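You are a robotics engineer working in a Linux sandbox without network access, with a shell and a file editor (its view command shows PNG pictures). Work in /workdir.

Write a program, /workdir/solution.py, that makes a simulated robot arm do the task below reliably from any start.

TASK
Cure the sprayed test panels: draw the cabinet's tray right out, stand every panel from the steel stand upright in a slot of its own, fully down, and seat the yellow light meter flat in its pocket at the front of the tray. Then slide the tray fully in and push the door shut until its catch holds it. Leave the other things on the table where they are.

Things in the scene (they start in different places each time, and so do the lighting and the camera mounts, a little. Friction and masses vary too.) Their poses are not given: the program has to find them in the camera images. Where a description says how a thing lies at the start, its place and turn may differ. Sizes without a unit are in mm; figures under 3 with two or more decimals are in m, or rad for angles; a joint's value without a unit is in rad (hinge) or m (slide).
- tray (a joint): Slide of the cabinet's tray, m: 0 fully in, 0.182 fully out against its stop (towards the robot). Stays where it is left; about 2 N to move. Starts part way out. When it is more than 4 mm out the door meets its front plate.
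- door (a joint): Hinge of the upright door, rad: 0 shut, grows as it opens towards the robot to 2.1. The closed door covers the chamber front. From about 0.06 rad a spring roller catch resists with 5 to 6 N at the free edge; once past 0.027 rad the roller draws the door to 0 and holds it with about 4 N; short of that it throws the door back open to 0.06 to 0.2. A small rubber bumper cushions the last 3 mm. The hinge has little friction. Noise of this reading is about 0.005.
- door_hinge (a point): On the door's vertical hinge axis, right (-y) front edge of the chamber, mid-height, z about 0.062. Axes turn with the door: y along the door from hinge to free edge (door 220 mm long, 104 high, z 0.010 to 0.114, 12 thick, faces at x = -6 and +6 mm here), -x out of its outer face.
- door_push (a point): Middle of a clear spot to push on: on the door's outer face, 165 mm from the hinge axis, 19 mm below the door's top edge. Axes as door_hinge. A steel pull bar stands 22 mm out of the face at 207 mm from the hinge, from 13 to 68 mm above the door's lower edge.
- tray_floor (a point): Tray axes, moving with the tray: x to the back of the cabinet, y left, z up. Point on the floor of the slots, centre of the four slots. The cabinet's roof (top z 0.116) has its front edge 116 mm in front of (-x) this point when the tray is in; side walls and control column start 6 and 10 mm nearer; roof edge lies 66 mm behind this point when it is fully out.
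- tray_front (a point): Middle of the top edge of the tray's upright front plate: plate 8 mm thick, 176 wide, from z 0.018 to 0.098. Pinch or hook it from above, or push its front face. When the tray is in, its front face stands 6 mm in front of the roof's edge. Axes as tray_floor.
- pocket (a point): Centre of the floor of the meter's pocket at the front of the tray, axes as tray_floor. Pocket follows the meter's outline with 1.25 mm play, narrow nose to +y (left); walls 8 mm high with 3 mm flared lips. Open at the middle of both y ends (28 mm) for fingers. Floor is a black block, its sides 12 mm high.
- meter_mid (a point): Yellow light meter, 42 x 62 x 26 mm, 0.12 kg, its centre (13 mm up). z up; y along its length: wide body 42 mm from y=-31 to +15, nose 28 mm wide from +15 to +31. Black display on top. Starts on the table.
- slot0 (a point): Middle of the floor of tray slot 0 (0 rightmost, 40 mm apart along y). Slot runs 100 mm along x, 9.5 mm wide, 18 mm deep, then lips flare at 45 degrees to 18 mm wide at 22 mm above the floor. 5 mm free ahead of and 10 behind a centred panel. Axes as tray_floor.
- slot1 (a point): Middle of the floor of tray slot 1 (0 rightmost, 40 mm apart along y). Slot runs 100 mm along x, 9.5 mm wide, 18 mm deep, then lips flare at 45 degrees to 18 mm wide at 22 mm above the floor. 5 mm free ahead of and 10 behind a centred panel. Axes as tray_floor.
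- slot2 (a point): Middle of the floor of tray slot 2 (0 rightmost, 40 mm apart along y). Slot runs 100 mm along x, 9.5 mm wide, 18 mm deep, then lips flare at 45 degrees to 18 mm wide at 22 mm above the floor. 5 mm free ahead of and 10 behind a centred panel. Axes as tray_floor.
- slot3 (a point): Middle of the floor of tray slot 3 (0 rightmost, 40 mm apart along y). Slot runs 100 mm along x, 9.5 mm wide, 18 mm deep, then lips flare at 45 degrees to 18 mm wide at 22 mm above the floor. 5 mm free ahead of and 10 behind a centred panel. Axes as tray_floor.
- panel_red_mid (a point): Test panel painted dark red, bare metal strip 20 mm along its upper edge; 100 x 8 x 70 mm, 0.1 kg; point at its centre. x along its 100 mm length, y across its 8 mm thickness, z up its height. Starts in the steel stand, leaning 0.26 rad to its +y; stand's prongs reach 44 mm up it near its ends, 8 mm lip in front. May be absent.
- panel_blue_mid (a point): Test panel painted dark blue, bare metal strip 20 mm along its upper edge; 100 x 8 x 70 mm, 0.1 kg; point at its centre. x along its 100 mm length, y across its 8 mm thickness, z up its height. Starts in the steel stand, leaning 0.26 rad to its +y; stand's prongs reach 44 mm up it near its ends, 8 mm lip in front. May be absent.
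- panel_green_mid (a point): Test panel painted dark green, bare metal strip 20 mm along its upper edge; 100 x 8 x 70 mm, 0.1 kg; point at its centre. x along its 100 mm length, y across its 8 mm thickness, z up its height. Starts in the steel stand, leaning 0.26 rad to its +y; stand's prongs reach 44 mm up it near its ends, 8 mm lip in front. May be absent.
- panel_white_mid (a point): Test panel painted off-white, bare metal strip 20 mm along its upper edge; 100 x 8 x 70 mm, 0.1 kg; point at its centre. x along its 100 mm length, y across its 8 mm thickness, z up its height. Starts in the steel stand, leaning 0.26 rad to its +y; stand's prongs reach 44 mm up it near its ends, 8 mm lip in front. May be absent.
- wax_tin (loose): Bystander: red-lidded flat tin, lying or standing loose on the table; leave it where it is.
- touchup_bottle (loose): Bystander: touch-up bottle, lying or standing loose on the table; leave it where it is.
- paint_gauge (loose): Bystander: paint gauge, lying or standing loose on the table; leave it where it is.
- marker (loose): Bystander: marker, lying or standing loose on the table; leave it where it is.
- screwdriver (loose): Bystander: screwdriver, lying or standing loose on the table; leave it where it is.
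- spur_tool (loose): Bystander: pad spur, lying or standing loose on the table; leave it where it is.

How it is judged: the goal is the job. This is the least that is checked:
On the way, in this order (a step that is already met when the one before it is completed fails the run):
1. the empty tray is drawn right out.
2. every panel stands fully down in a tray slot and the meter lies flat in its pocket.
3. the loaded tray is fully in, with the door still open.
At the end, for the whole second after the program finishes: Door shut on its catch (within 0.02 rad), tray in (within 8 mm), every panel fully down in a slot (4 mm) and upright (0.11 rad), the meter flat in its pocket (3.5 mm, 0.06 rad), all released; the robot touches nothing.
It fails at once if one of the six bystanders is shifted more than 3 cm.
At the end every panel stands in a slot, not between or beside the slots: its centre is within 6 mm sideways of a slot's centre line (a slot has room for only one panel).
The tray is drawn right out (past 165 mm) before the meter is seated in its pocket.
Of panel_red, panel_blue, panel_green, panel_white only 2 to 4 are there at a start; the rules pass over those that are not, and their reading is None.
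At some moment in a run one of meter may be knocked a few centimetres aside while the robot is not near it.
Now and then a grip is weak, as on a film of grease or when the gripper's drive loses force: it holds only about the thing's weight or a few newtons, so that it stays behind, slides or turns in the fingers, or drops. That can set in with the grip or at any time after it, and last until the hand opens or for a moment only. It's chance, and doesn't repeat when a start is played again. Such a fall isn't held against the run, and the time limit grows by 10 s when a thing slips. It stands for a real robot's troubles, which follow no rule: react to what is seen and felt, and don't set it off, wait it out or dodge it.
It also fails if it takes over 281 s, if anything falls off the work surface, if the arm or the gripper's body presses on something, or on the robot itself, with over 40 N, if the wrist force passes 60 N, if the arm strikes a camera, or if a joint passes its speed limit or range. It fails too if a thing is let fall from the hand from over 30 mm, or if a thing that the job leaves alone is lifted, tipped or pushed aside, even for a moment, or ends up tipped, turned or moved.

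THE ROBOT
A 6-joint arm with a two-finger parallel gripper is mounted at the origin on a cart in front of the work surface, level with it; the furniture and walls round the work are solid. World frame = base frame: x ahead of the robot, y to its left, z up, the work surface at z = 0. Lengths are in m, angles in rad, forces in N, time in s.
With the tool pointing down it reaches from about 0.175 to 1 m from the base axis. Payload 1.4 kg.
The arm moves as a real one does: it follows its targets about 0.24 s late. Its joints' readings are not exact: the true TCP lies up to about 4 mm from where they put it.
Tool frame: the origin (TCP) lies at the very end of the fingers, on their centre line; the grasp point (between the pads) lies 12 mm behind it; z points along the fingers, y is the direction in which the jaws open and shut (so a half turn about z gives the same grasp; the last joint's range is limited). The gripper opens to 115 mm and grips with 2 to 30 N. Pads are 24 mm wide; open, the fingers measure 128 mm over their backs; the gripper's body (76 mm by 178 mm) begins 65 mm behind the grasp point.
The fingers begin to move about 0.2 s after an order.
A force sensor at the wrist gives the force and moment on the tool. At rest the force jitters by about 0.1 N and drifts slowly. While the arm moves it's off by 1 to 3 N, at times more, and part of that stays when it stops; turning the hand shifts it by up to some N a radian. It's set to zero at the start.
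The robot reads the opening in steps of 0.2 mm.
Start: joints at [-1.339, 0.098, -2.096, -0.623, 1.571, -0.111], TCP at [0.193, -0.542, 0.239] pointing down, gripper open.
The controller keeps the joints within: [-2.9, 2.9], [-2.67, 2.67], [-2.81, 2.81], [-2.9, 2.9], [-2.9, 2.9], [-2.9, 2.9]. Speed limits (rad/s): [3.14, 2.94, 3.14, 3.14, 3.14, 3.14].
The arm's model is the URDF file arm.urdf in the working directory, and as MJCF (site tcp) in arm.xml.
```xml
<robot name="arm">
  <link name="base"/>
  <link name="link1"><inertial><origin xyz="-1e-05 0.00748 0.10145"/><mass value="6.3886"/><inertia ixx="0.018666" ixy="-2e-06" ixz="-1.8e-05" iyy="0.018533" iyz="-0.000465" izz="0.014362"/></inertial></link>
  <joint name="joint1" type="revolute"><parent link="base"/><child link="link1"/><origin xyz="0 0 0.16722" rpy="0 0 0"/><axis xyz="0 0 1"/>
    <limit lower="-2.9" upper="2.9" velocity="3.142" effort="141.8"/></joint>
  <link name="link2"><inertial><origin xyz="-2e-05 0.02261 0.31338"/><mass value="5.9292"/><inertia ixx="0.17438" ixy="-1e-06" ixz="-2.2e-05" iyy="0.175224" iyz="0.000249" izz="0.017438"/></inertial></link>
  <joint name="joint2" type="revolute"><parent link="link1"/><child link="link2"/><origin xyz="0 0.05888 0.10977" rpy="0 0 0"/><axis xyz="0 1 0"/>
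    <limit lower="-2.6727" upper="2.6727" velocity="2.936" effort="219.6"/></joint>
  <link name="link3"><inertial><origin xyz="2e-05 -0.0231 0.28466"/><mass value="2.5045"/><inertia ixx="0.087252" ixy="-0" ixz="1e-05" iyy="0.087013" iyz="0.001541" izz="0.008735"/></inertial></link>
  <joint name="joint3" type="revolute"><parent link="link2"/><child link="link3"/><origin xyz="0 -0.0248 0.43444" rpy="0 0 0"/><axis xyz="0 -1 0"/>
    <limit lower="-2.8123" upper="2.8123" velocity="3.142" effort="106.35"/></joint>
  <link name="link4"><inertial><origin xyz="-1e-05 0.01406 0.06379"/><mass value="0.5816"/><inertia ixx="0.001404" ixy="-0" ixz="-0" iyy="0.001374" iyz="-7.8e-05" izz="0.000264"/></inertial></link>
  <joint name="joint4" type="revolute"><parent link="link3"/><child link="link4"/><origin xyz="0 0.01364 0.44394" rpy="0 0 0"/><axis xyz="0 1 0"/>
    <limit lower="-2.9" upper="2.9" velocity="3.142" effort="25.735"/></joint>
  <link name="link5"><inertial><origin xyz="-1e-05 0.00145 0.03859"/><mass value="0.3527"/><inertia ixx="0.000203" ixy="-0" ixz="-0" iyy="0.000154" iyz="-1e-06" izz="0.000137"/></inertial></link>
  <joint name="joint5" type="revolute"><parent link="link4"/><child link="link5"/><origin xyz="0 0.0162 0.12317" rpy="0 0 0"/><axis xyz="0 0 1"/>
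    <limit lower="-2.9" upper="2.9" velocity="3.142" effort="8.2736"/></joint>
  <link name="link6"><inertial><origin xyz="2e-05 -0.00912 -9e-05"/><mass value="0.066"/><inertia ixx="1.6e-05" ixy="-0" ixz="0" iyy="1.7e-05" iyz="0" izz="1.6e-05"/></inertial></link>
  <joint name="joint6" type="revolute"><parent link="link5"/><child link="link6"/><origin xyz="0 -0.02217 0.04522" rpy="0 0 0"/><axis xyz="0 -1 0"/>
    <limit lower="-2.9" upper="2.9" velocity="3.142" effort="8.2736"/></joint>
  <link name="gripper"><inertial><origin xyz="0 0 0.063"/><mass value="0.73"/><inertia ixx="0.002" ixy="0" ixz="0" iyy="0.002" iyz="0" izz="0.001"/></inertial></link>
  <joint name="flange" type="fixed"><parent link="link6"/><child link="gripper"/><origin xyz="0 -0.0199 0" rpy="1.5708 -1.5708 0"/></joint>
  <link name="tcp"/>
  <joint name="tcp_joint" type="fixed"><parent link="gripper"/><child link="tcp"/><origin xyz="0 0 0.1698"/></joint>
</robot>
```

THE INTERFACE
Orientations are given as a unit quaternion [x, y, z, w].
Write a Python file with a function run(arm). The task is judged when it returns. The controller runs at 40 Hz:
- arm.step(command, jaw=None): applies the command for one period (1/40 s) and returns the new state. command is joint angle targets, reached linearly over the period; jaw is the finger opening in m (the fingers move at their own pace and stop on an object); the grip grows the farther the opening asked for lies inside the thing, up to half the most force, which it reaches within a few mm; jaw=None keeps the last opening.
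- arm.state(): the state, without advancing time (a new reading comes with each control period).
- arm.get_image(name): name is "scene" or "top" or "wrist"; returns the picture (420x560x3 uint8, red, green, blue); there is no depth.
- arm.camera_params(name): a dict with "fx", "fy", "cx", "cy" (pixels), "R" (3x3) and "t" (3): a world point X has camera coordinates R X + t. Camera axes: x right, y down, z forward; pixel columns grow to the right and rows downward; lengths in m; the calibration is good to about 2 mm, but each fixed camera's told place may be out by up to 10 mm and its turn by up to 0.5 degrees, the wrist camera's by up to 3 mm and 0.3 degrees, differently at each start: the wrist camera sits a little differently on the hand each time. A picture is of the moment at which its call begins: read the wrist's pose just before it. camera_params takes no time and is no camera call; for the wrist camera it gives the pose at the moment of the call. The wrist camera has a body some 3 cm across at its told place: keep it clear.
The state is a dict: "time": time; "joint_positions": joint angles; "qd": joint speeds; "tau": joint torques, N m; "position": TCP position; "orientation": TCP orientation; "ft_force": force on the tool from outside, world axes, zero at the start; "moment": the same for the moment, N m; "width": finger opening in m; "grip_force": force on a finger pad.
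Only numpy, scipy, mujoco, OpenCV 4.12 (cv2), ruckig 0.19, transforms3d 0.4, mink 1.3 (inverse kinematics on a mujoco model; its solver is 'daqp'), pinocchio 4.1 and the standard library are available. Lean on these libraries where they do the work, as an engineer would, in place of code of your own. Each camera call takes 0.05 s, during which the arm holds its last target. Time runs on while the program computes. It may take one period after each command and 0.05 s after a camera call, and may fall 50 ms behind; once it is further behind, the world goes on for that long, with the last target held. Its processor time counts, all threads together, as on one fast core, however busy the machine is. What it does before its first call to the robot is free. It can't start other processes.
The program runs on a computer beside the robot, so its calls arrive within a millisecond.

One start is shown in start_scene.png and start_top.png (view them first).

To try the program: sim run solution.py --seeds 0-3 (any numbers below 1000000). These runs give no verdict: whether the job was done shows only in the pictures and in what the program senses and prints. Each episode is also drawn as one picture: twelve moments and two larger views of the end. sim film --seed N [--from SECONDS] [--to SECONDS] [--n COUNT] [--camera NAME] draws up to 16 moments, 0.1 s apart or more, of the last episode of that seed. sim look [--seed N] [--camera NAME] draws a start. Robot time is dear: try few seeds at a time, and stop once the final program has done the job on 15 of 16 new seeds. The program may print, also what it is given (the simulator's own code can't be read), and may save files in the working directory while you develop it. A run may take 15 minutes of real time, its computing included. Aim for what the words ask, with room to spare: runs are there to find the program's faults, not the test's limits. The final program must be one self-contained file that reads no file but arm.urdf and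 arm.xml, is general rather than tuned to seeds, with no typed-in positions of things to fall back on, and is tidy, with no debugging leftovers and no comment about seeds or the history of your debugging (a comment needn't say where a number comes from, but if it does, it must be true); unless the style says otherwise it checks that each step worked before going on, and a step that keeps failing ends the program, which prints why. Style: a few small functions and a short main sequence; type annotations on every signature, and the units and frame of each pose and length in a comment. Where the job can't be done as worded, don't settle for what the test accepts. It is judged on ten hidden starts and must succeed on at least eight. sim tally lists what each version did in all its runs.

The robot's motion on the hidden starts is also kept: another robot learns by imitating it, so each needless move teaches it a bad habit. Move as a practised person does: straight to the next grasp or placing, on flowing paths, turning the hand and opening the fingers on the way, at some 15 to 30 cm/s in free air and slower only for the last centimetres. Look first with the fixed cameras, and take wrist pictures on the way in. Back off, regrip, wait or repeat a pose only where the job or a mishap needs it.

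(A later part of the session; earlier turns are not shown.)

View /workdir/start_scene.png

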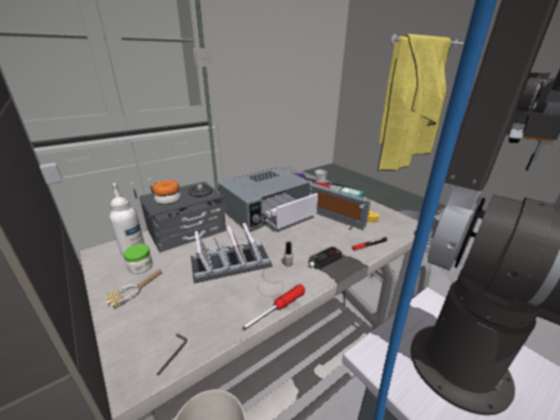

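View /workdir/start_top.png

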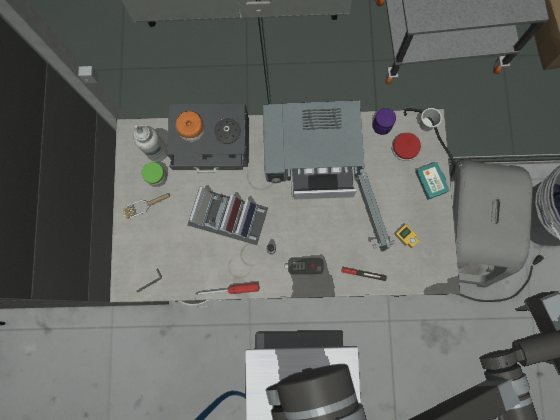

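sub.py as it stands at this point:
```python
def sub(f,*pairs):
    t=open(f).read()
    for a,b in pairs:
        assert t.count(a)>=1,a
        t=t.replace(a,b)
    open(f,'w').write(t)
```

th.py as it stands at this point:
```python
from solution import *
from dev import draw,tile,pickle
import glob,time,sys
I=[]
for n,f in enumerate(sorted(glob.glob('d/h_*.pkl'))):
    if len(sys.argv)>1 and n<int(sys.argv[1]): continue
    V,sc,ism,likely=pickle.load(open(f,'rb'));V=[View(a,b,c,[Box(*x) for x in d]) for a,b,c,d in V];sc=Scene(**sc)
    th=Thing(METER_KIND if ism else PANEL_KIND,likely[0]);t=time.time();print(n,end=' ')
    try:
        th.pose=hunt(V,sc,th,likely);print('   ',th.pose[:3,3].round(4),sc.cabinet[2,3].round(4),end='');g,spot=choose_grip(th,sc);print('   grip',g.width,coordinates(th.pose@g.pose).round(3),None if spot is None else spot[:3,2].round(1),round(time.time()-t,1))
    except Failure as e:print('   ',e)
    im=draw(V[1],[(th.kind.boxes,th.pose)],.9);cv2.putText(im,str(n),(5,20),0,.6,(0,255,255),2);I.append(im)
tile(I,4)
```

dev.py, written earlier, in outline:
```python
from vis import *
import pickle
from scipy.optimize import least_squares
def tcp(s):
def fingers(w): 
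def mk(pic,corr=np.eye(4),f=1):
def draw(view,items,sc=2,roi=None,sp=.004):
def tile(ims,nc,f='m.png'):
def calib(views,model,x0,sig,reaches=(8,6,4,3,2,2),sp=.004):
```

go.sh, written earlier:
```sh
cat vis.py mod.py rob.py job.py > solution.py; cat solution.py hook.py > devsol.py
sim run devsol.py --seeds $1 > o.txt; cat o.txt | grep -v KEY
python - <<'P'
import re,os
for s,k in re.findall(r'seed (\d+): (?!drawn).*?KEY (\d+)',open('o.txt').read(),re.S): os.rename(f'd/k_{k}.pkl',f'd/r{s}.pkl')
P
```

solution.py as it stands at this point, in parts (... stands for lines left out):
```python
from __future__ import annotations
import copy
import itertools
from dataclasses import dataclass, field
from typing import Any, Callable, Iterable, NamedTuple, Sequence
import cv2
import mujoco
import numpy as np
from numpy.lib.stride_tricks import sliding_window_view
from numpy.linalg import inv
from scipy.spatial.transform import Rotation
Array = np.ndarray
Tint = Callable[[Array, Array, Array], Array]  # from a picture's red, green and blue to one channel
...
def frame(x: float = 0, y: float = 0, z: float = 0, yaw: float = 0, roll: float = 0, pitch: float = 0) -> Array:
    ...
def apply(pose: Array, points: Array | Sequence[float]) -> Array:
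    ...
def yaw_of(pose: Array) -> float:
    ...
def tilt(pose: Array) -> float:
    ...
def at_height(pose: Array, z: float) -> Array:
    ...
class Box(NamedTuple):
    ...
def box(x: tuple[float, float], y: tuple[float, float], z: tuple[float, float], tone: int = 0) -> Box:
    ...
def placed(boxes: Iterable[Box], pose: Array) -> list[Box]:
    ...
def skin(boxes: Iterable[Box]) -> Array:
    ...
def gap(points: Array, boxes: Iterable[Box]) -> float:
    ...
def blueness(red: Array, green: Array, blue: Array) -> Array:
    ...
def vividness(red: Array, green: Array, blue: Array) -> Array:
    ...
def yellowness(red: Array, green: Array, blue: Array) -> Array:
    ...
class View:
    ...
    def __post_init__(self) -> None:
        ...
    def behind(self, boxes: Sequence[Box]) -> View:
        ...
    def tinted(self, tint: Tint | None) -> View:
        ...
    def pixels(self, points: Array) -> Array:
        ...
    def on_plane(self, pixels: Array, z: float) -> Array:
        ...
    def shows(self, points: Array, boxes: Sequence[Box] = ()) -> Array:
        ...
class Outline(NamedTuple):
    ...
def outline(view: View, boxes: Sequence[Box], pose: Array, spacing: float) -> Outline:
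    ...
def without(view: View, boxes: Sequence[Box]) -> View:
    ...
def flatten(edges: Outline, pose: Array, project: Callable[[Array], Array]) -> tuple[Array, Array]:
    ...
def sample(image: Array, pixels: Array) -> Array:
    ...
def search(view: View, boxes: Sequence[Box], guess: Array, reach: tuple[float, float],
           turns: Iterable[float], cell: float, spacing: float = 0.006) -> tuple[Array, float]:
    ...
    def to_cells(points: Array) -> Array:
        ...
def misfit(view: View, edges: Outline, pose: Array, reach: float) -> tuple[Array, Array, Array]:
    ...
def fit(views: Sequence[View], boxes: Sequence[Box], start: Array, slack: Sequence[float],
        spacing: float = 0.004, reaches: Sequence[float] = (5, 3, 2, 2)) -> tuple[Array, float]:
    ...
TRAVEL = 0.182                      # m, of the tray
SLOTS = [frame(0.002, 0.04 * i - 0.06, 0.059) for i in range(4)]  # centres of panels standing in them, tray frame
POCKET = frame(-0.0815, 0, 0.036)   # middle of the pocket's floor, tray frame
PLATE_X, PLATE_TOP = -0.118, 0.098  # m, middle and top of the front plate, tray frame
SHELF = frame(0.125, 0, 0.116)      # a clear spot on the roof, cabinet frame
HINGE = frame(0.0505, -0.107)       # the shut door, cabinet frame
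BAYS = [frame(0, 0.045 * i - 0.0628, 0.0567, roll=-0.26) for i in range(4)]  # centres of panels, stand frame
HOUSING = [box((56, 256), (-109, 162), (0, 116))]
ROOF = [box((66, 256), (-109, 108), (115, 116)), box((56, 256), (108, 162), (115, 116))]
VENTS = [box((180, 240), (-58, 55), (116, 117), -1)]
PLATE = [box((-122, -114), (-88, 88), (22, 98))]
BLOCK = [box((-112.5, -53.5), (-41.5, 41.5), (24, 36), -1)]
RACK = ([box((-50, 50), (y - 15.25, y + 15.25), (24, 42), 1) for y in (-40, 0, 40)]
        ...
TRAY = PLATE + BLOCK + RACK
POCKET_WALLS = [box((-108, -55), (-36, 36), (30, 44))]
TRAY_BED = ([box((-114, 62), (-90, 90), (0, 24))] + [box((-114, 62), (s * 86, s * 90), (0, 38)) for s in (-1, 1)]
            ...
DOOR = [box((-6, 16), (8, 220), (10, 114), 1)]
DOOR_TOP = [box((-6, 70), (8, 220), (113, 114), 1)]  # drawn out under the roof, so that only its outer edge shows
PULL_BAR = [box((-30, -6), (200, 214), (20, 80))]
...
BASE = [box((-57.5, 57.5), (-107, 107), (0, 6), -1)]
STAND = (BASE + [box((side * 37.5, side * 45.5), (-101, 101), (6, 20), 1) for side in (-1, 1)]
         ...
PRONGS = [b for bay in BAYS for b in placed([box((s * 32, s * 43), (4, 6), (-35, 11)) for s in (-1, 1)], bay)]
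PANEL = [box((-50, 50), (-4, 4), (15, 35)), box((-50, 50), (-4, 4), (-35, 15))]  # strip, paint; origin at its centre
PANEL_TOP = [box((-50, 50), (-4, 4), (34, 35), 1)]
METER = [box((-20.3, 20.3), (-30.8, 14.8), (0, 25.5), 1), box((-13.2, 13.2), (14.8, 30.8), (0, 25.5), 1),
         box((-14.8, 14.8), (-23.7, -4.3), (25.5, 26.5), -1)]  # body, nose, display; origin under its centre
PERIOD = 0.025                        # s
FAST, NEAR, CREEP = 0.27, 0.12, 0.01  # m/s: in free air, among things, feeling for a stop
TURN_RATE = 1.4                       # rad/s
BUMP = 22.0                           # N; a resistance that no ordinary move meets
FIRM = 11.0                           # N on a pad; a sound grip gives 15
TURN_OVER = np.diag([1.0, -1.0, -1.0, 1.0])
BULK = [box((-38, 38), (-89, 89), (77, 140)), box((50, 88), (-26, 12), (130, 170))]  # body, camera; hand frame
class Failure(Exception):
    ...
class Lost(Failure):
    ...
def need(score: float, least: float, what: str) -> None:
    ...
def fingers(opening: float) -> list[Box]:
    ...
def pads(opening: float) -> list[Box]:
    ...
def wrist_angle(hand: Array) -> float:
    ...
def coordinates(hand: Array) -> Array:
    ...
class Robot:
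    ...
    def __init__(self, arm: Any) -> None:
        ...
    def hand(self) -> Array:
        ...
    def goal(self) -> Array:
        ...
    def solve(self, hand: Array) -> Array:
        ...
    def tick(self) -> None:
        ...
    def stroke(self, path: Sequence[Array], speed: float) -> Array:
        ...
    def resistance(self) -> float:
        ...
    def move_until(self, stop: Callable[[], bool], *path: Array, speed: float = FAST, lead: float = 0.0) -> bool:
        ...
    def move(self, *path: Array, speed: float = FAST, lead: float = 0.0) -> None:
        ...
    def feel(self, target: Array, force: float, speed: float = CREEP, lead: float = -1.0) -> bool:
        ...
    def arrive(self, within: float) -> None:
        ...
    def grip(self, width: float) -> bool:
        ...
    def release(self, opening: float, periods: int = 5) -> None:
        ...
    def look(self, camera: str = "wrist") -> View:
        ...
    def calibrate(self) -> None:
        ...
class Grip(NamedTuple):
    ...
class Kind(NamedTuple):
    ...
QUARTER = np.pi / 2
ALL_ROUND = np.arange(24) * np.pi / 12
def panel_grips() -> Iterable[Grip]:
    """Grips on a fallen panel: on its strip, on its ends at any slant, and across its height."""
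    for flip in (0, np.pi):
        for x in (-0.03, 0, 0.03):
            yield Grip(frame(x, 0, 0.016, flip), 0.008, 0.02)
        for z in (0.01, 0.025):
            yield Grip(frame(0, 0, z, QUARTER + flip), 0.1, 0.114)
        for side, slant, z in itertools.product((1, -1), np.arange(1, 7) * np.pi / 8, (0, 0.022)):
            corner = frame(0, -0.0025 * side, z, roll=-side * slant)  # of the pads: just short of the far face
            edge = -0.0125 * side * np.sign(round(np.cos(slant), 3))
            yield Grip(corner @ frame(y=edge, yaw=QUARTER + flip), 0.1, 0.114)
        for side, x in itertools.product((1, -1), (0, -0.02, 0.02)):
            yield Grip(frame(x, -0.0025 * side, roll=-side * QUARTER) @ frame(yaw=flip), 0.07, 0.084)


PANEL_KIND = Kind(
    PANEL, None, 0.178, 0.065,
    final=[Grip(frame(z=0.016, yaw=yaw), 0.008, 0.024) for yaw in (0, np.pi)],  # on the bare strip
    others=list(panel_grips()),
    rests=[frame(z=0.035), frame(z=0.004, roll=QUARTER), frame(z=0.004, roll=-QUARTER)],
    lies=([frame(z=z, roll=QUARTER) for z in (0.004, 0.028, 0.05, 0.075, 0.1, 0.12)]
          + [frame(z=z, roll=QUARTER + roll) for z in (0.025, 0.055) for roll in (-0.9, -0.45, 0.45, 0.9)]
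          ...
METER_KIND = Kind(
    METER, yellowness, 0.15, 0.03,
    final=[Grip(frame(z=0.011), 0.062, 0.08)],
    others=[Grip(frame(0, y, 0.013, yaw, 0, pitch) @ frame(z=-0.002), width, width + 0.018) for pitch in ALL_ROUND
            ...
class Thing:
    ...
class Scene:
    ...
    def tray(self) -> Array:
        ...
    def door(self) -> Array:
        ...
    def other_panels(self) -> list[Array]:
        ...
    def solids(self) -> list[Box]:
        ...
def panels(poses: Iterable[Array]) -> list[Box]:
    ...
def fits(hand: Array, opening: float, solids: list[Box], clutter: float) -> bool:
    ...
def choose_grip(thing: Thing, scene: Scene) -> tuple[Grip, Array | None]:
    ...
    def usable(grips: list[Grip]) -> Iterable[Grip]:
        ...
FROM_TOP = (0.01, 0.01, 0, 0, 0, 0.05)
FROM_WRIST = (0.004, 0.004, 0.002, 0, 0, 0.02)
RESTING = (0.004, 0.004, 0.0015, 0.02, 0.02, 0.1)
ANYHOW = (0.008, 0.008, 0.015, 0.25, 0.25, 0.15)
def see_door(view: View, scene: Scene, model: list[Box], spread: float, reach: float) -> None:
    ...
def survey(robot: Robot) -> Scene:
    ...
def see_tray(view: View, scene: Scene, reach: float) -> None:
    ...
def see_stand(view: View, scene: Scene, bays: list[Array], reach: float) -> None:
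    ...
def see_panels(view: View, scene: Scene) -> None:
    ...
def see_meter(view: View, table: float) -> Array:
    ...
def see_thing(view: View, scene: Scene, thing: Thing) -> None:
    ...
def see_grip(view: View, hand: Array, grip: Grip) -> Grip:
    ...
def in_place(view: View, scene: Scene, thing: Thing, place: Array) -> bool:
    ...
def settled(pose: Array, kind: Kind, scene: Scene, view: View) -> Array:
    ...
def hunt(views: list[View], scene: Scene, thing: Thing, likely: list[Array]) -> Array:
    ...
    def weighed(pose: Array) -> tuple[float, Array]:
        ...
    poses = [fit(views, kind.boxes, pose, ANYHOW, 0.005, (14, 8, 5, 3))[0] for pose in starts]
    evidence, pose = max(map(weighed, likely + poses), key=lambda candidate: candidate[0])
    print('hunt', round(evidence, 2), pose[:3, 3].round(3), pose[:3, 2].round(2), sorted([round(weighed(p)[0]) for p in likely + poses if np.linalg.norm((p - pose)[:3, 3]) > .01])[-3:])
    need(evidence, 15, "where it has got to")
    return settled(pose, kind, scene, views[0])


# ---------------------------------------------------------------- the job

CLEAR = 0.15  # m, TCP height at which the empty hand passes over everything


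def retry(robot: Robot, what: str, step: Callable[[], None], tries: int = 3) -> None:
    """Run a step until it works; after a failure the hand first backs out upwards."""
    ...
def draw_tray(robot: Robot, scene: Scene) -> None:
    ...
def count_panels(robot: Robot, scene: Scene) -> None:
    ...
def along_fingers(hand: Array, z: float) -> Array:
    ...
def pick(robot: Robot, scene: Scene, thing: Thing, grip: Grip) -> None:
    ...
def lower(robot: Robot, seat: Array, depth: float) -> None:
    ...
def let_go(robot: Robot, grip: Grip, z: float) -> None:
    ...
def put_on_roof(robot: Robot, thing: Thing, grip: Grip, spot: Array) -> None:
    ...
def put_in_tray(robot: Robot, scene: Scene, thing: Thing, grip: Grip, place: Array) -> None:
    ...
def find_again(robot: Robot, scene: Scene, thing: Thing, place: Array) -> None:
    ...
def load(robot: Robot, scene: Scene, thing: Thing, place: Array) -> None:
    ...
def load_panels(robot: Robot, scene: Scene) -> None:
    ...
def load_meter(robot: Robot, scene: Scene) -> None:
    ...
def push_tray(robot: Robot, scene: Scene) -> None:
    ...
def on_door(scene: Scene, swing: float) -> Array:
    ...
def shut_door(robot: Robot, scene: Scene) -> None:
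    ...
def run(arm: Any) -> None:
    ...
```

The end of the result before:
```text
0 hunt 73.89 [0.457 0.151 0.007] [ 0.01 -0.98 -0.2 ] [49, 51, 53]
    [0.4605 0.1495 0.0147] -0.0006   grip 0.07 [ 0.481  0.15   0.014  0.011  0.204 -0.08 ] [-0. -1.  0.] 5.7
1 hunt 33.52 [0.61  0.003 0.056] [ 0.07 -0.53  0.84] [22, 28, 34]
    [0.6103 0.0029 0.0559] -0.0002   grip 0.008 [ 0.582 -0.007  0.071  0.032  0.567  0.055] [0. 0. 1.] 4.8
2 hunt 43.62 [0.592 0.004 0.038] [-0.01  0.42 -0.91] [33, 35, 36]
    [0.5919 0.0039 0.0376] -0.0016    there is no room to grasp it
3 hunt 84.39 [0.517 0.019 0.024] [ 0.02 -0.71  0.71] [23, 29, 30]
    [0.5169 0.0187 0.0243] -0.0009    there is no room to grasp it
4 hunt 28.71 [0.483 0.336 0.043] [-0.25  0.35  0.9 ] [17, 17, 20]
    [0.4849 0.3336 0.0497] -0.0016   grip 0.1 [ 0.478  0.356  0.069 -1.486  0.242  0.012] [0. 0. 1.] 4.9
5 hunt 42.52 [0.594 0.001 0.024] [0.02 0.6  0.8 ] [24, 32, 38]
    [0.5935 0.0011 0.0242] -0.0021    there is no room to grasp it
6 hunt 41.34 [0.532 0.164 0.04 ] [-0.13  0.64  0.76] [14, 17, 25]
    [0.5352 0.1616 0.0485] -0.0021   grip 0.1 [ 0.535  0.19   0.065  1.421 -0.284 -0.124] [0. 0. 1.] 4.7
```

```bash
cd /workdir; python - <<'E'
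from sub import sub
t=open('job.py').read()
a=t.index("def hunt(");b=t.index("# ---------------------------------------------------------------- the job")
t=t[:a]+'''def evidence_for(views: list[View], scene: Scene, kind: Kind, pose: Array) -> float:
    """How well the pictures bear out a thing at a world pose: the number of outline points beyond chance."""
    solids = [b._replace(half=b.half - 0.005) for b in scene.solids() if b.half.min() > 0.005]
    if gap(skin(placed(kind.boxes, pose)), solids) == 0:
        return 0.0
    points = sum(len(outline(view, kind.boxes, pose, 0.004).tone) for view in views)
    middle = views[0].pixels(apply(pose, np.mgrid[-0.04:0.04:9j, :1, -0.03:0.01:5j].reshape(3, -1).T))
    painted = (sample(views[0].tinted(vividness).shade, middle[None]) > 0.4).mean() if kind is PANEL_KIND else 0
    return (fit(views, kind.boxes, pose, RESTING, 0.004, (2,))[1] - 0.35) * points * (1 + painted)


def hunt(views: list[View], scene: Scene, thing: Thing, likely: list[Array]) -> Array:
    """World pose of a thing that has gone astray, anywhere in the wrist pictures; `likely` poses are tried first."""
    kind, hiding = thing.kind, panels(scene.other_panels()) + placed(HOUSING, scene.cabinet)
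    views = [view.tinted(kind.tint).behind(hiding) for view in views]
    for guess in likely:
        pose, score = fit(views, kind.boxes, guess, RESTING, 0.003, (8, 4, 2, 2))
        print('likely', round(score, 2), end=' ')
        if score > 0.9:
            return pose
    if kind is PANEL_KIND:
        views = [without(view, scene.solids()) for view in views]
    middle, starts = views[0].on_plane(np.array([[280.0, 190.0]]), 0.03)[0], list(likely)
    for view in views[:1] if kind is METER_KIND else (views[0], views[0].tinted(vividness)):
        bare = copy.copy(view)
        bare.screens = []
        found = [search(bare, kind.boxes, frame(*middle[:2], scene.cabinet[2, 3], heading) @ lie, (0.13, 0.18),
                        np.linspace(-0.33, 0.33, 6), 0.003, 0.008) for lie in kind.lies for heading in ALL_ROUND[::3]]
        found.sort(key=lambda candidate: -candidate[1])
        starts += [fit([view], kind.boxes, pose, ANYHOW, 0.005, (8, 5, 3))[0] for pose, _ in found[:30]]
    poses = [fit(views, kind.boxes, pose, ANYHOW, 0.005, (14, 8, 5, 3))[0] for pose in starts]
    poses = [fit(views, kind.boxes, pose, ANYHOW, 0.004, (3, 2, 2))[0] for pose in poses]
    evidence = [evidence_for(views, scene, kind, pose) for pose in poses]
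    pose = poses[np.argmax(evidence)]
    print('hunt', round(max(evidence)), pose[:3, 3].round(3), pose[:3, 2].round(2), sorted([round(e) for e, p in zip(evidence, poses) if np.linalg.norm((p - pose)[:3, 3]) > .015])[-3:])
    need(max(evidence), 15, "where it has got to")
    return settled(pose, kind, scene, views[0])


'''+t[b:]
open('job.py','w').write(t)
E
cat vis.py mod.py rob.py job.py > solution.py; python th.py
```

```text
0 likely 0.31 likely 0.0 hunt 140 [0.458 0.151 0.008] [ 0.02 -0.98 -0.22] [95, 99, 104]
    [0.4606 0.1497 0.0151] -0.0006   grip 0.07 [ 0.461  0.15   0.013  0.015  0.217 -0.088] [-0. -1.  0.] 5.9
1 likely 0.0 likely 0.2 hunt 34 [ 0.605 -0.122  0.045] [ 0.03 -0.99  0.16] [0, 0, 24]
    [ 0.6048 -0.1216  0.0454] -0.0002    there is no room to grasp it
2 likely 0.0 likely 0.56 hunt 32 [0.585 0.009 0.038] [ 0.01 -0.39  0.92] [10, 20, 26]
    [0.5848 0.0092 0.0383] -0.0016   grip 0.008 [ 0.585  0.003  0.053  0.048  0.4   -0.009] None 4.4
3 likely 0.0 likely 0.23 hunt 152 [0.517 0.019 0.024] [ 0.02 -0.71  0.71] [14, 15, 32]
    [0.5169 0.0187 0.0243] -0.0009    there is no room to grasp it
4 likely 0.29 likely 0.0 hunt 57 [0.483 0.336 0.043] [-0.25  0.35  0.9 ] [16, 21, 42]
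    [0.4849 0.3336 0.0497] -0.0016   grip 0.1 [ 0.478  0.356  0.069 -1.486  0.242  0.012] [0. 0. 1.] 5.1
5 likely 0.0 likely 0.64 hunt 25 [0.604 0.042 0.045] [-0.02 -0.96 -0.29] [4, 6, 18]
    [0.6045 0.0415 0.0446] -0.0021    there is no room to grasp it
6 likely 0.16 likely 0.43 hunt 73 [0.532 0.164 0.04 ] [-0.13  0.64  0.76] [21, 32, 39]
    [0.5352 0.1616 0.0485] -0.0021   grip 0.1 [ 0.535  0.19   0.065  1.421 -0.284 -0.124] [0. 0. 1.] 4.6
```

```bash
cd /workdir; cat > t6.py <<'E'
from solution import *
from dev import draw,tile,pickle
import glob
V,sc,ism,likely=pickle.load(open(sorted(glob.glob('d/h_*.pkl'))[1],'rb'));V=[View(a,b,c,[Box(*x) for x in d]) for a,b,c,d in V];sc=Scene(**sc)
I=[]
for z in(.042,.05):
  for W in (V,V[:1],V[1:]):
    p=frame(.582,-.122,z,.02,np.pi/2)
    for _ in range(3):p,s=fit(W,PANEL,p,ANYHOW,.003,(5,3,2,2))
    print(p[:3,3].round(4),p[:3,1].round(3),round(s,2))
    if len(W)==2:I+=[draw(v,[(PANEL,p),(TRAY+TRAY_BED,sc.tray)],3,(110+40*k,120,380+40*k,330)) for k,v in enumerate(V)]
tile(I,2)
E
python t6.py
```

View /workdir/m.png

```text
[ 0.5824 -0.1221  0.0445] [-0.018  0.114  0.993] 0.62
[ 0.5824 -0.1222  0.0452] [0.013 0.141 0.99 ] 0.67
[ 0.5837 -0.1212  0.0498] [-0.089  0.04   0.995] 0.58
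[ 0.5825 -0.1221  0.0445] [-0.017  0.114  0.993] 0.62
[ 0.5825 -0.1223  0.0456] [0.009 0.146 0.989] 0.67
[ 0.5837 -0.1212  0.0498] [-0.09   0.034  0.995] 0.59
```

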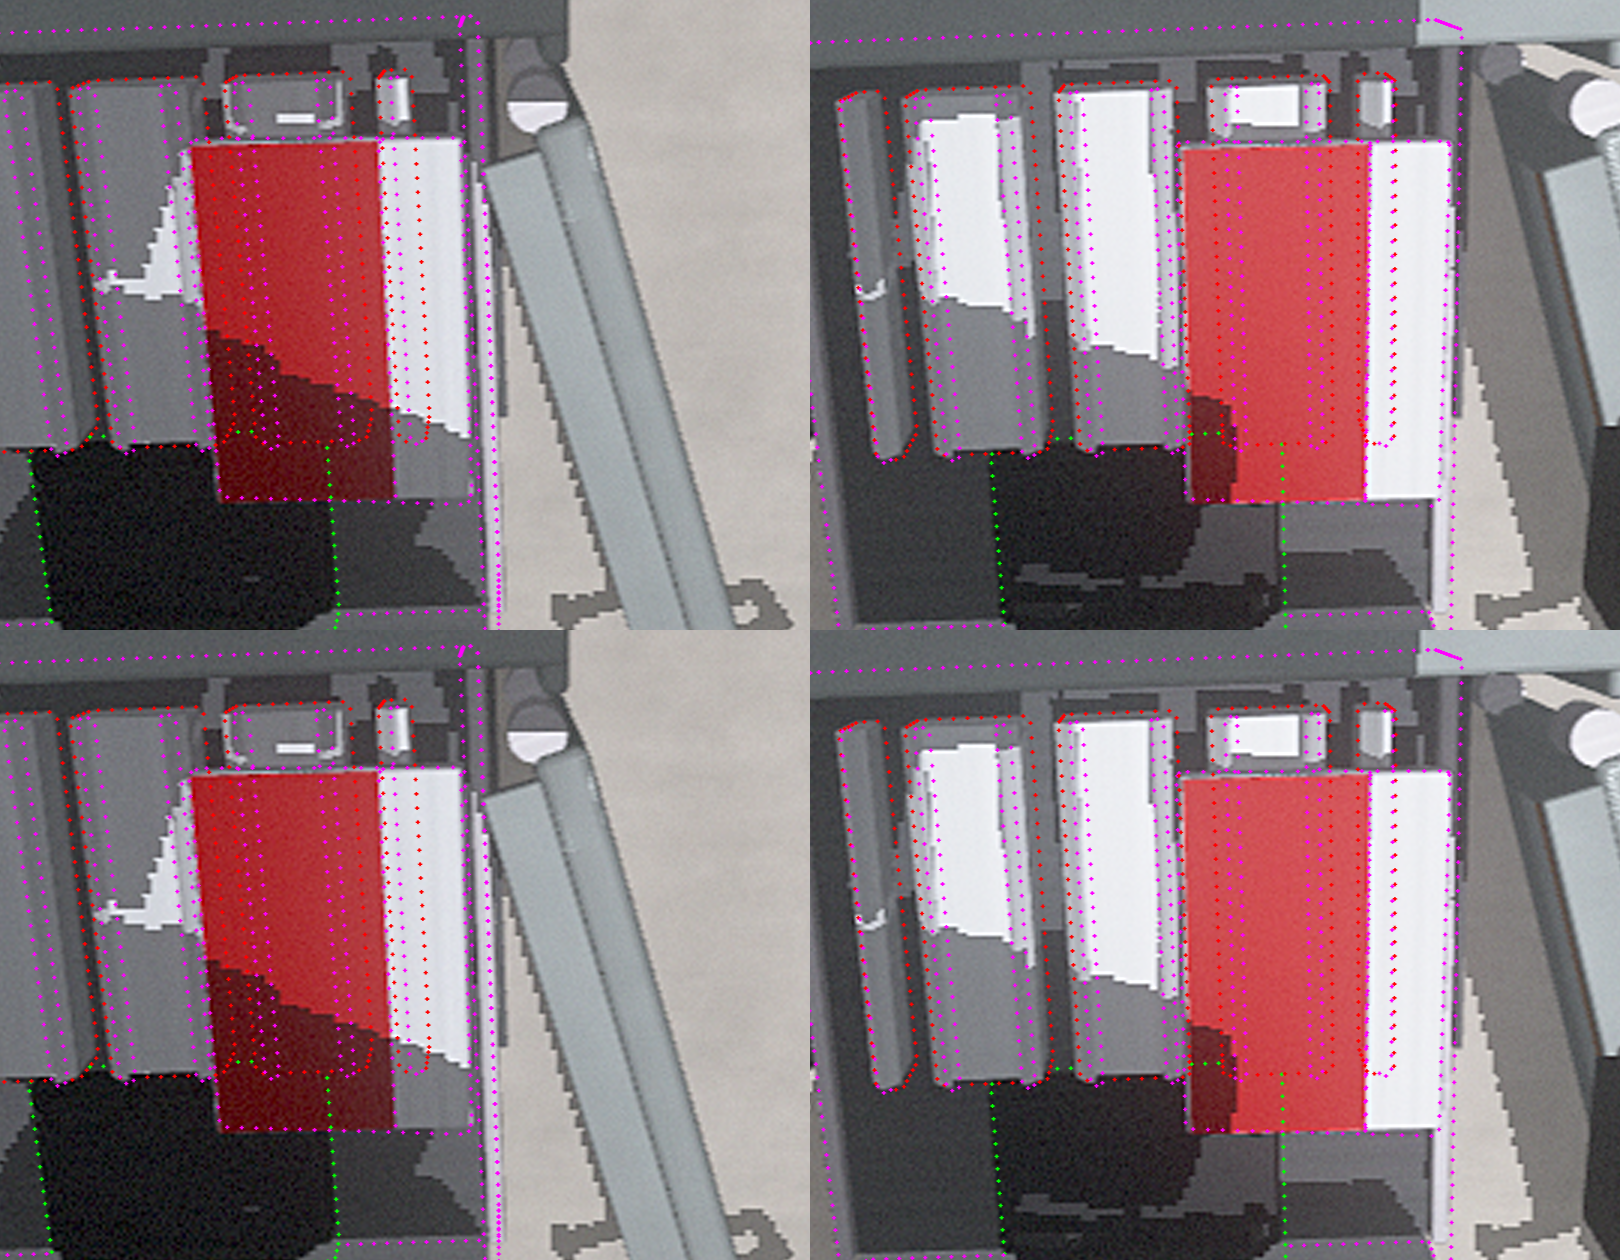

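```bash
cd /workdir; python - <<'E'
from sub import sub
sub('mod.py',("METER = [","PANEL_FACES = [box((-50, 50), (s * 3.9, s * 4), (-35, 35)) for s in (-1, 1)]\nMETER = ["))
sub('job.py',("    PANEL, None, 0.178","    PANEL + PANEL_FACES, None, 0.178"),
("    solids = [b._replace(half=b.half - 0.005) for b in scene.solids() if b.half.min() > 0.005]\n    if gap(skin(placed(kind.boxes, pose)), solids) == 0:\n","    cores = [b._replace(half=b.half - 0.005) for b in scene.solids() if b.half.min() > 0.005]\n    if gap(skin(placed(kind.boxes, frame(z=0.005) @ pose)), cores) == 0:\n"),
("        pose, score = fit(views, kind.boxes, guess, RESTING","        pose, score = fit([view.behind(placed(RACK, scene.tray)) for view in views], kind.boxes, guess, RESTING"),
("score > 0.9","score > 0.55"),("without(view, scene.solids())","without(view, [b for b in scene.solids() if b.half[2] > 0.002])"))
E
cat vis.py mod.py rob.py job.py > solution.py; python th.py
```

View /workdir/m.png

```text
0 likely 0.4 likely 0.0 hunt 188 [0.457 0.149 0.004] [ 0.   -0.96 -0.27] [139, 140, 162]
    [0.457  0.1493 0.0041] -0.0006    there is no room to grasp it
1 likely 0.0 likely 0.18 hunt 121 [ 0.583 -0.122  0.044] [ 0.01 -1.   -0.04] [40, 42, 42]
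    [ 0.585  -0.1235  0.051 ] -0.0002   grip 0.07 [ 0.585 -0.123  0.049  0.01   0.039  0.015] [ 0. -1.  0.] 7.1
2 likely 0.0 likely 0.62     [ 0.5862 -0.0954  0.0563] -0.0016   grip 0.008 [ 0.586 -0.095  0.072  0.046 -0.001 -0.007] None 0.0
3 likely 0.0 likely 0.3 hunt 265 [0.517 0.018 0.024] [ 0.02 -0.71  0.7 ] [44, 52, 70]
    [0.5168 0.0185 0.0242] -0.0009    there is no room to grasp it
4 likely 0.27 likely 0.0 hunt 68 [ 0.393  0.143 -0.002] [0.54 0.48 0.69] [48, 49, 52]
    [ 0.3926  0.1434 -0.0021] -0.0016   grip 0.1 [ 0.417  0.161  0.011  0.518 -0.21   0.   ] [0. 0. 1.] 7.5
5 likely 0.0 likely 0.61     [ 0.592  -0.0787  0.0561] -0.0021   grip 0.008 [ 0.592 -0.079  0.072 -0.024  0.001 -0.002] None 0.0
6 likely 0.18 likely 0.51 hunt 83 [0.541 0.141 0.036] [ 0.12 -0.72 -0.68] [20, 24, 32]
    [0.5406 0.1413 0.0357] -0.0021    there is no room to grasp it
```

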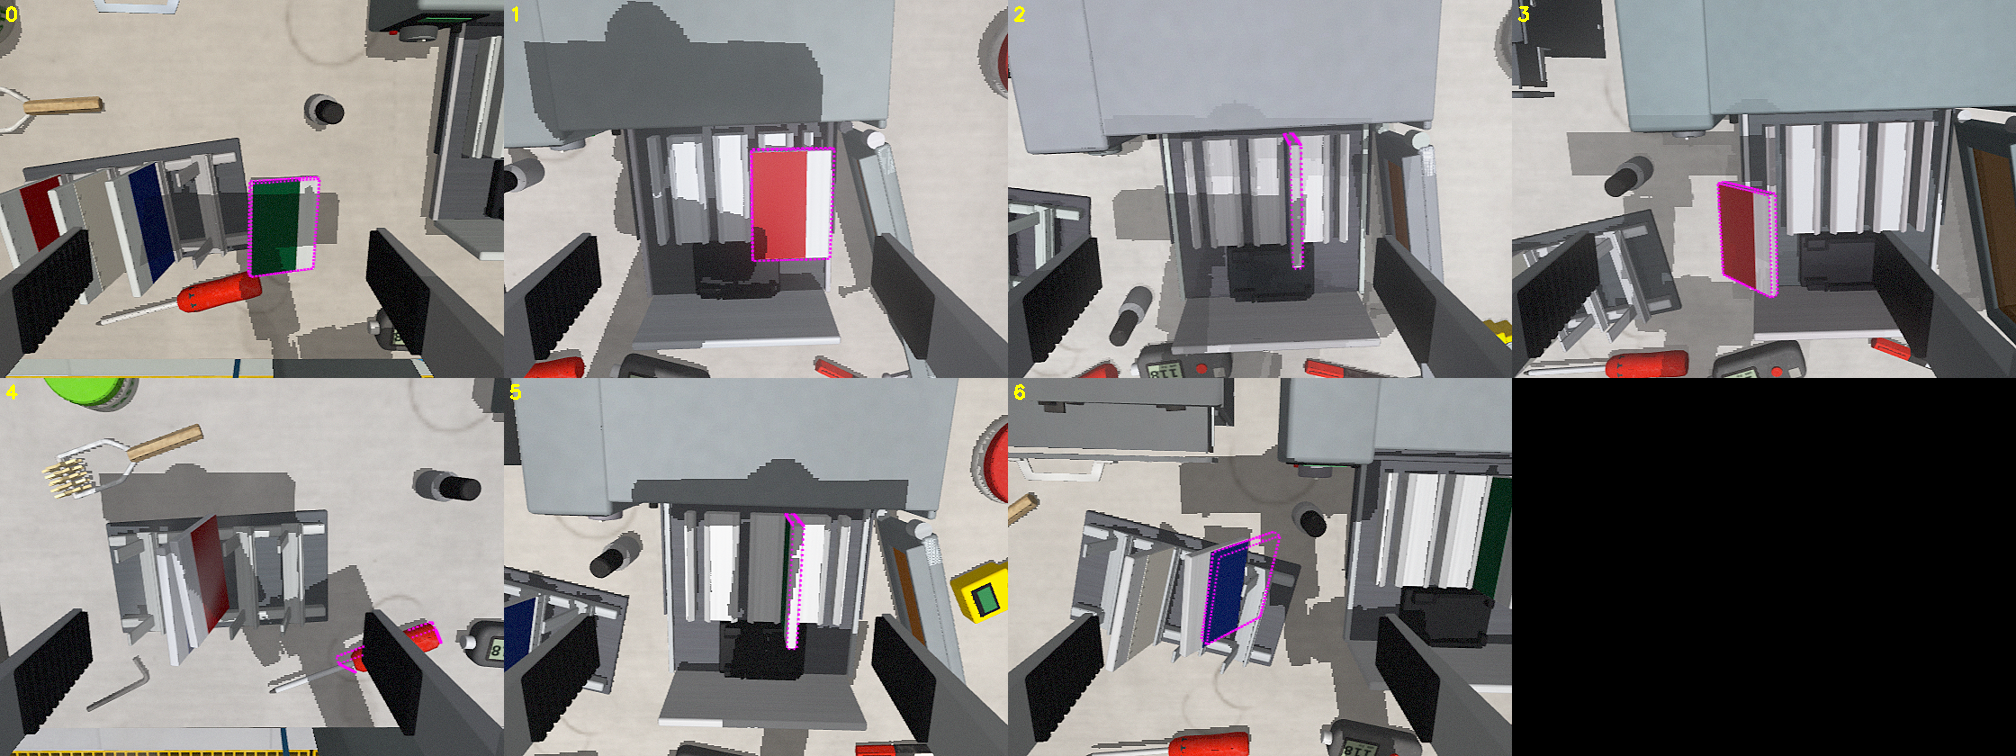

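```bash
cd /workdir; cat vis.py mod.py
```

```bash
cd /workdir; cat rob.py; cat hook.py go.sh th.py
```

```bash
cd /workdir; head -c 29000 job.py
```

```bash
cd /workdir; tail -c +29001 job.py; sim tally
```

```text
from __future__ import annotations

import copy
import itertools
from dataclasses import dataclass, field
from typing import Any, Callable, Iterable, NamedTuple, Sequence

import cv2
import mujoco
import numpy as np
from numpy.lib.stride_tricks import sliding_window_view
from numpy.linalg import inv
from scipy.spatial.transform import Rotation

Array = np.ndarray
Tint = Callable[[Array, Array, Array], Array]  # from a picture's red, green and blue to one channel
cv2.setNumThreads(1)


# ---------------------------------------------------------------- geometry

def frame(x: float = 0, y: float = 0, z: float = 0, yaw: float = 0, roll: float = 0, pitch: float = 0) -> Array:
    """Pose from a shift (m) and turns (rad) about z, then the new x, then the new y."""
    pose = np.eye(4)
    pose[:3, :3] = Rotation.from_euler("ZXY", [yaw, roll, pitch]).as_matrix()
    pose[:3, 3] = x, y, z
    return pose


def apply(pose: Array, points: Array | Sequence[float]) -> Array:
    """Points (m) of the pose's own frame, in its parent frame."""
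    return np.asarray(points) @ pose[:3, :3].T + pose[:3, 3]


def yaw_of(pose: Array) -> float:
    """Heading (rad) of the pose's x axis in its parent frame."""
    return float(np.arctan2(pose[1, 0], pose[0, 0]))


def tilt(pose: Array) -> float:
    """Angle (rad) between the pose's z axis and its parent's."""
    return float(np.arccos(np.clip(pose[2, 2], -1, 1)))


def at_height(pose: Array, z: float) -> Array:
    """The same world pose at height z (m)."""
    return frame(z=z - pose[2, 3]) @ pose


class Box(NamedTuple):
    pose: Array  # of its centre, in the frame of the thing it belongs to
    half: Array  # half sizes, m
    tone: int    # +1 lighter than what lies behind it, -1 darker, 0 either


def box(x: tuple[float, float], y: tuple[float, float], z: tuple[float, float], tone: int = 0) -> Box:
    """Box from its extents in mm, in the frame of the thing it belongs to."""
    ends = np.sort([x, y, z]) / 1000
    return Box(frame(*ends.mean(1)), np.diff(ends)[:, 0] / 2, tone)


def placed(boxes: Iterable[Box], pose: Array) -> list[Box]:
    """The boxes of a thing at `pose`, in that pose's parent frame."""
    return [b._replace(pose=pose @ b.pose) for b in boxes]


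def skin(boxes: Iterable[Box]) -> Array:
    """Points (m) on the boxes' surfaces, a centimetre or so apart, in the boxes' parent frame."""
    grids = [(b, np.array(np.meshgrid(*(np.linspace(-1, 1, int(h / 0.006) + 2) for h in b.half))).reshape(3, -1).T)
             for b in boxes]
    return np.concatenate([apply(b.pose, grid[abs(grid).max(1) == 1] * b.half) for b, grid in grids])


def gap(points: Array, boxes: Iterable[Box]) -> float:
    """Least distance (m) from points to boxes in the same frame."""
    return min(float(np.linalg.norm((abs((points - b.pose[:3, 3]) @ b.pose[:3, :3]) - b.half).clip(0), axis=1).min())
               for b in boxes)


# ---------------------------------------------------------------- finding box models in pictures

def blueness(red: Array, green: Array, blue: Array) -> Array:
    """Sets the blue-grey cabinet off from the table."""
    return 3 * np.log((blue + 20) / (red + 20))


def vividness(red: Array, green: Array, blue: Array) -> Array:
    """Sets coloured paint off from steel and table."""
    return np.log((np.maximum.reduce([red, green, blue]) + 20) / (np.minimum.reduce([red, green, blue]) + 20))


def yellowness(red: Array, green: Array, blue: Array) -> Array:
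    """Sets the meter off from everything near it."""
    return (np.minimum(red, green) - blue) / (green + 20)


@dataclass
class View:
    rgb: Array                  # the picture
    lens: Array                 # 3x3 camera matrix, pixels
    pose: Array                 # of the camera, world
    screens: list[Box] = field(default_factory=list)  # what hides parts of the scene, world

    def __post_init__(self) -> None:
        grey = cv2.cvtColor(self.rgb, cv2.COLOR_RGB2GRAY).astype(np.float32)
        self.shade = np.log(cv2.GaussianBlur(grey, (0, 0), 0.8) + 20)  # log: a shadow keeps contrasts
        self.open = np.ones_like(self.shade)  # 0 where edges are already accounted for

    def behind(self, boxes: Sequence[Box]) -> View:
        """The same view with more screens (world)."""
        view = copy.copy(self)
        view.screens = [*self.screens, *boxes]
        return view

    def tinted(self, tint: Tint | None) -> View:
        """The same view with a tint, which shadows hardly change, in place of lightness."""
        view = copy.copy(self)
        if tint:
            view.shade = tint(*cv2.split(cv2.GaussianBlur(self.rgb.astype(np.float32), (0, 0), 0.8)))
        return view

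    def pixels(self, points: Array) -> Array:
        """Pixels at which world points (m) appear."""
        seen = (points - self.pose[:3, 3]) @ self.pose[:3, :3] @ self.lens.T
        return seen[..., :2] / seen[..., 2:]

    def on_plane(self, pixels: Array, z: float) -> Array:
        """World points (m) at height z that appear at these pixels."""
        rays = np.c_[pixels, np.ones(len(pixels))] @ inv(self.lens).T @ self.pose[:3, :3].T
        return self.pose[:3, 3] + rays * ((z - self.pose[2, 3]) / rays[:, 2:])

    def shows(self, points: Array, boxes: Sequence[Box] = ()) -> Array:
        """Which world points (m) are in the picture and hidden by neither `boxes` (world) nor the screens."""
        pixels = self.pixels(points)
        free = ((pixels > 3) & (pixels < np.array(self.rgb.shape[1::-1]) - 4)).all(1)
        free[free] = self.open[tuple(pixels[free].round().astype(int).T[::-1])] > 0
        for b in (*boxes, *self.screens):
            start = (points - b.pose[:3, 3]) @ b.pose[:3, :3]
            ray = (self.pose[:3, 3] - points) @ b.pose[:3, :3] + 1e-12
            low, high = (-b.half + 2e-4 - start) / ray, (b.half - 2e-4 - start) / ray
            enter, leave = np.minimum(low, high).max(1), np.maximum(low, high).min(1)
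            free &= (enter > leave) | (leave < 0) | (enter > 1)
        return free


class Outline(NamedTuple):
    points: Array   # on the silhouettes of a thing's boxes, m, the thing's frame
    along: Array    # direction of the edge at each point
    inward: Array   # direction from each point into its box
    tone: Array


def outline(view: View, boxes: Sequence[Box], pose: Array, spacing: float) -> Outline:
    """Points `spacing` (m) apart on the visible silhouettes of a thing at `pose` (world)."""
    eye = apply(inv(pose), view.pose[:3, 3])
    rows = [np.zeros((0, 10))]
    for b in boxes:
        axes, centre = b.pose[:3, :3].T, b.pose[:3, 3]
        local_eye = axes @ (eye - centre)
        for (i, j, k), sj, sk in itertools.product(((0, 1, 2), (1, 2, 0), (2, 0, 1)), (-1, 1), (-1, 1)):
            if (sj * local_eye[j] > b.half[j]) != (sk * local_eye[k] > b.half[k]):
                count = round(2 * b.half[i] / spacing)
                steps = ((np.arange(count) + 0.5) * 2 / max(count, 1) - 1) * b.half[i]
                out = sj * b.half[j] * axes[j] + sk * b.half[k] * axes[k]
                row = np.tile(np.concatenate([centre + out, axes[i], -out / np.linalg.norm(out), [b.tone]]), (count, 1))
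                row[:, :3] += steps[:, None] * axes[i]
                rows.append(row)
    table = np.concatenate(rows)
    table = table[view.shows(apply(pose, table[:, :3]), placed(boxes, pose))]
    return Outline(table[:, :3], table[:, 3:6], table[:, 6:9], table[:, 9])


def without(view: View, boxes: Sequence[Box]) -> View:
    """The same view, blind along the outlines of these boxes (world) and of its screens."""
    blind = copy.copy(view)
    blind.open = view.open.copy()
    for pixel in view.pixels(outline(view, [*boxes, *view.screens], np.eye(4), 0.001).points):
        cv2.circle(blind.open, pixel.round().astype(int).tolist(), 2, 0, -1)
    return blind


def flatten(edges: Outline, pose: Array, project: Callable[[Array], Array]) -> tuple[Array, Array]:
    """An outline at `pose` (world) under a projection: its 2D points and their inward unit normals."""
    at, along, inward = (project(apply(pose, edges.points + 1e-4 * d)) for d in (0, edges.along, edges.inward))
    normals = (along - at)[:, ::-1] * (1, -1)
    normals *= np.sign((normals * (inward - at)).sum(1, keepdims=True))
    return at, normals / (np.linalg.norm(normals, axis=1, keepdims=True) + 1e-12)


def sample(image: Array, pixels: Array) -> Array:
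    """The image's values at a 2D array of pixels."""
    return cv2.remap(image, pixels.astype(np.float32), None, cv2.INTER_LINEAR, borderMode=cv2.BORDER_REPLICATE)


def search(view: View, boxes: Sequence[Box], guess: Array, reach: tuple[float, float],
           turns: Iterable[float], cell: float, spacing: float = 0.006) -> tuple[Array, float]:
    """Best world pose within `reach` (m, level, along and across the guess) and `turns` (rad) of a guess.

    Shifts are tried `cell` (m) apart. Also returns the mean edge strength there, 0 to 1.
    """
    edges = outline(view, boxes, guess, spacing)
    if len(edges.points) < 8:
        return guess, 0.0
    ground = frame(*guess[:2, 3], apply(guess, edges.points)[:, 2].mean(), yaw_of(guess))

    def to_cells(points: Array) -> Array:
        return apply(inv(ground), view.on_plane(view.pixels(points), ground[2, 3]))[:, :2] / cell

    poses = [frame(*guess[:3, 3], turn) @ frame(*-guess[:3, 3]) @ guess for turn in turns]
    flat = [flatten(edges, pose, to_cells) for pose in poses]
    steps = np.ceil(np.array(reach) / cell).astype(int)
    spots = np.concatenate([at for at, _ in flat]).round().astype(int)
    first, last = spots.min(0), spots.max(0)
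    grid = np.mgrid[first[0] - steps[0]:last[0] + steps[0] + 1, first[1] - steps[1]:last[1] + steps[1] + 1, :1]
    pixels = view.pixels(apply(ground, grid[..., 0].transpose(1, 2, 0) * cell))
    plan = sample(view.shade, pixels)
    slope = np.array([cv2.Sobel(plan, -1, 0, 1), cv2.Sobel(plan, -1, 1, 0)])
    slope *= sample(view.open, pixels) / (np.hypot(*slope) + 0.5)
    windows = sliding_window_view(slope, 2 * steps + 1, axis=(1, 2))
    best = guess, 0.0
    for pose, (at, normals) in zip(poses, flat):
        score = np.zeros(2 * steps + 1, np.float32)
        for (i, j), (a, b), tone in zip(at.round().astype(int) - first, normals.tolist(), edges.tone.tolist()):
            rise = a * windows[0, i, j] + b * windows[1, i, j]
            score += tone * rise if tone else np.abs(rise)
        if score.max() / len(at) > best[1]:
            shift = (np.unravel_index(score.argmax(), score.shape) - steps) * cell
            best = frame(*ground[:3, :2] @ shift) @ pose, float(score.max()) / len(at)
    return best


def misfit(view: View, edges: Outline, pose: Array, reach: float) -> tuple[Array, Array, Array]:
    """For each point of an outline at `pose` (world), the best edge within `reach` (pixels) across it.

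    Returns its offset (pixels), its strength (0 to 1), and how the point moves towards it with the pose.
    """
    at, normals = flatten(edges, pose, view.pixels)
    steps = np.arange(-reach - 1, reach + 1.1, 0.5)
    profile = sample(view.shade, at[:, None] + steps[:, None] * normals[:, None])
    rise, tone = profile[:, 4:] - profile[:, :-4], edges.tone[:, None]
    rise = np.where(tone == 0, abs(rise), tone * rise).clip(0)
    strength = ((rise >= np.roll(rise, 1, 1)) & (rise >= np.roll(rise, -1, 1))) * rise / (rise + 0.12)
    pick = (strength * np.exp(-0.5 * (steps[2:-2] / reach) ** 2)).argmax(1)
    points = apply(pose, edges.points)
    shift = np.stack([((view.pixels(points + d) - at) * normals).sum(1) for d in np.eye(3) * 1e-4], 1) / 1e-4
    return steps[2:-2][pick], strength[np.arange(len(at)), pick], np.c_[shift, np.cross(points - pose[:3, 3], shift)]


def fit(views: Sequence[View], boxes: Sequence[Box], start: Array, slack: Sequence[float],
        spacing: float = 0.004, reaches: Sequence[float] = (5, 3, 2, 2)) -> tuple[Array, float]:
    """Refine a world pose on the pictures' edges, in rounds that look `reaches` (pixels) far.

    `slack` is how far the pose may give: along world x, y, z (m), then about them (rad).
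    Also returns the mean edge strength under the fitted outline, 0 to 1.
    """
    seen = [(view, edges) for view in views if len((edges := outline(view, boxes, start, spacing)).tone) >= 12]
    if len(seen) < len(views):
        return start, 0.0
    pose, total, scale = start.copy(), np.zeros(6), np.asarray(slack)
    for reach in reaches:
        offset, strength, jacobian = map(np.concatenate, zip(*(misfit(*pair, pose, reach) for pair in seen)))
        jacobian, step = jacobian * scale, np.zeros(6)
        for _ in range(4):
            weight = 0.2 * strength ** 2 / (1 + ((offset - jacobian @ step) / (0.35 * reach)) ** 2)
            step = np.linalg.solve(jacobian.T * weight @ jacobian + np.eye(6), jacobian.T @ (weight * offset) - total)
        total += step
        pose[:3, 3] += step[:3] * scale[:3]
        pose[:3, :3] = Rotation.from_rotvec(step[3:] * scale[3:]).as_matrix() @ pose[:3, :3]
    return pose, float((strength * (abs(offset - jacobian @ step) < 1.2)).mean())


# ---------------------------------------------------------------- the shapes of things
# Sizes not in the task's description were measured in wrist pictures. Cabinet and tray share x to the back and
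# y to the left; their origin lies on the table under the middle of the slots, the cabinet's with the tray right out.

TRAVEL = 0.182                      # m, of the tray
SLOTS = [frame(0.002, 0.04 * i - 0.06, 0.059) for i in range(4)]  # centres of panels standing in them, tray frame
POCKET = frame(-0.0815, 0, 0.036)   # middle of the pocket's floor, tray frame
PLATE_X, PLATE_TOP = -0.118, 0.098  # m, middle and top of the front plate, tray frame
SHELF = frame(0.125, 0, 0.116)      # a clear spot on the roof, cabinet frame
HINGE = frame(0.0505, -0.107)       # the shut door, cabinet frame
BAYS = [frame(0, 0.045 * i - 0.0628, 0.0567, roll=-0.26) for i in range(4)]  # centres of panels, stand frame

HOUSING = [box((56, 256), (-109, 162), (0, 116))]
ROOF = [box((66, 256), (-109, 108), (115, 116)), box((56, 256), (108, 162), (115, 116))]
VENTS = [box((180, 240), (-58, 55), (116, 117), -1)]

PLATE = [box((-122, -114), (-88, 88), (22, 98))]
BLOCK = [box((-112.5, -53.5), (-41.5, 41.5), (24, 36), -1)]
RACK = ([box((-50, 50), (y - 15.25, y + 15.25), (24, 42), 1) for y in (-40, 0, 40)]
        + [box((-50, 50), (side * 64.75, side * 72), (24, 44), 1) for side in (-1, 1)])
TRAY = PLATE + BLOCK + RACK
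POCKET_WALLS = [box((-108, -55), (-36, 36), (30, 44))]
TRAY_BED = ([box((-114, 62), (-90, 90), (0, 24))] + [box((-114, 62), (s * 86, s * 90), (0, 38)) for s in (-1, 1)]
            + [box((-50, 50), (y + s * 8, y + s * 11), (42, 46)) for y in (-60, -20, 20, 60) for s in (-1, 1)])  # lips

# Door frame: on the table under the hinge, y along the door, -x out of its outer face.
DOOR = [box((-6, 16), (8, 220), (10, 114), 1)]
DOOR_TOP = [box((-6, 70), (8, 220), (113, 114), 1)]  # drawn out under the roof, so that only its outer edge shows
PULL_BAR = [box((-30, -6), (200, 214), (20, 80))]

# Stand frame: on the table under its middle, the panels leaning to +y.
BASE = [box((-57.5, 57.5), (-107, 107), (0, 6), -1)]
STAND = (BASE + [box((side * 37.5, side * 45.5), (-101, 101), (6, 20), 1) for side in (-1, 1)]
         + [box((-49, 49), (45 * i - 81, 45 * i - 61.5), (21, 25), 1) for i in range(4)])  # base, rails, ledges
PRONGS = [b for bay in BAYS for b in placed([box((s * 32, s * 43), (4, 6), (-35, 11)) for s in (-1, 1)], bay)]

PANEL = [box((-50, 50), (-4, 4), (15, 35)), box((-50, 50), (-4, 4), (-35, 15))]  # strip, paint; origin at its centre
PANEL_TOP = [box((-50, 50), (-4, 4), (34, 35), 1)]
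PANEL_FACES = [box((-50, 50), (s * 3.9, s * 4), (-35, 35)) for s in (-1, 1)]
METER = [box((-20.3, 20.3), (-30.8, 14.8), (0, 25.5), 1), box((-13.2, 13.2), (14.8, 30.8), (0, 25.5), 1),
         box((-14.8, 14.8), (-23.7, -4.3), (25.5, 26.5), -1)]  # body, nose, display; origin under its centre
```

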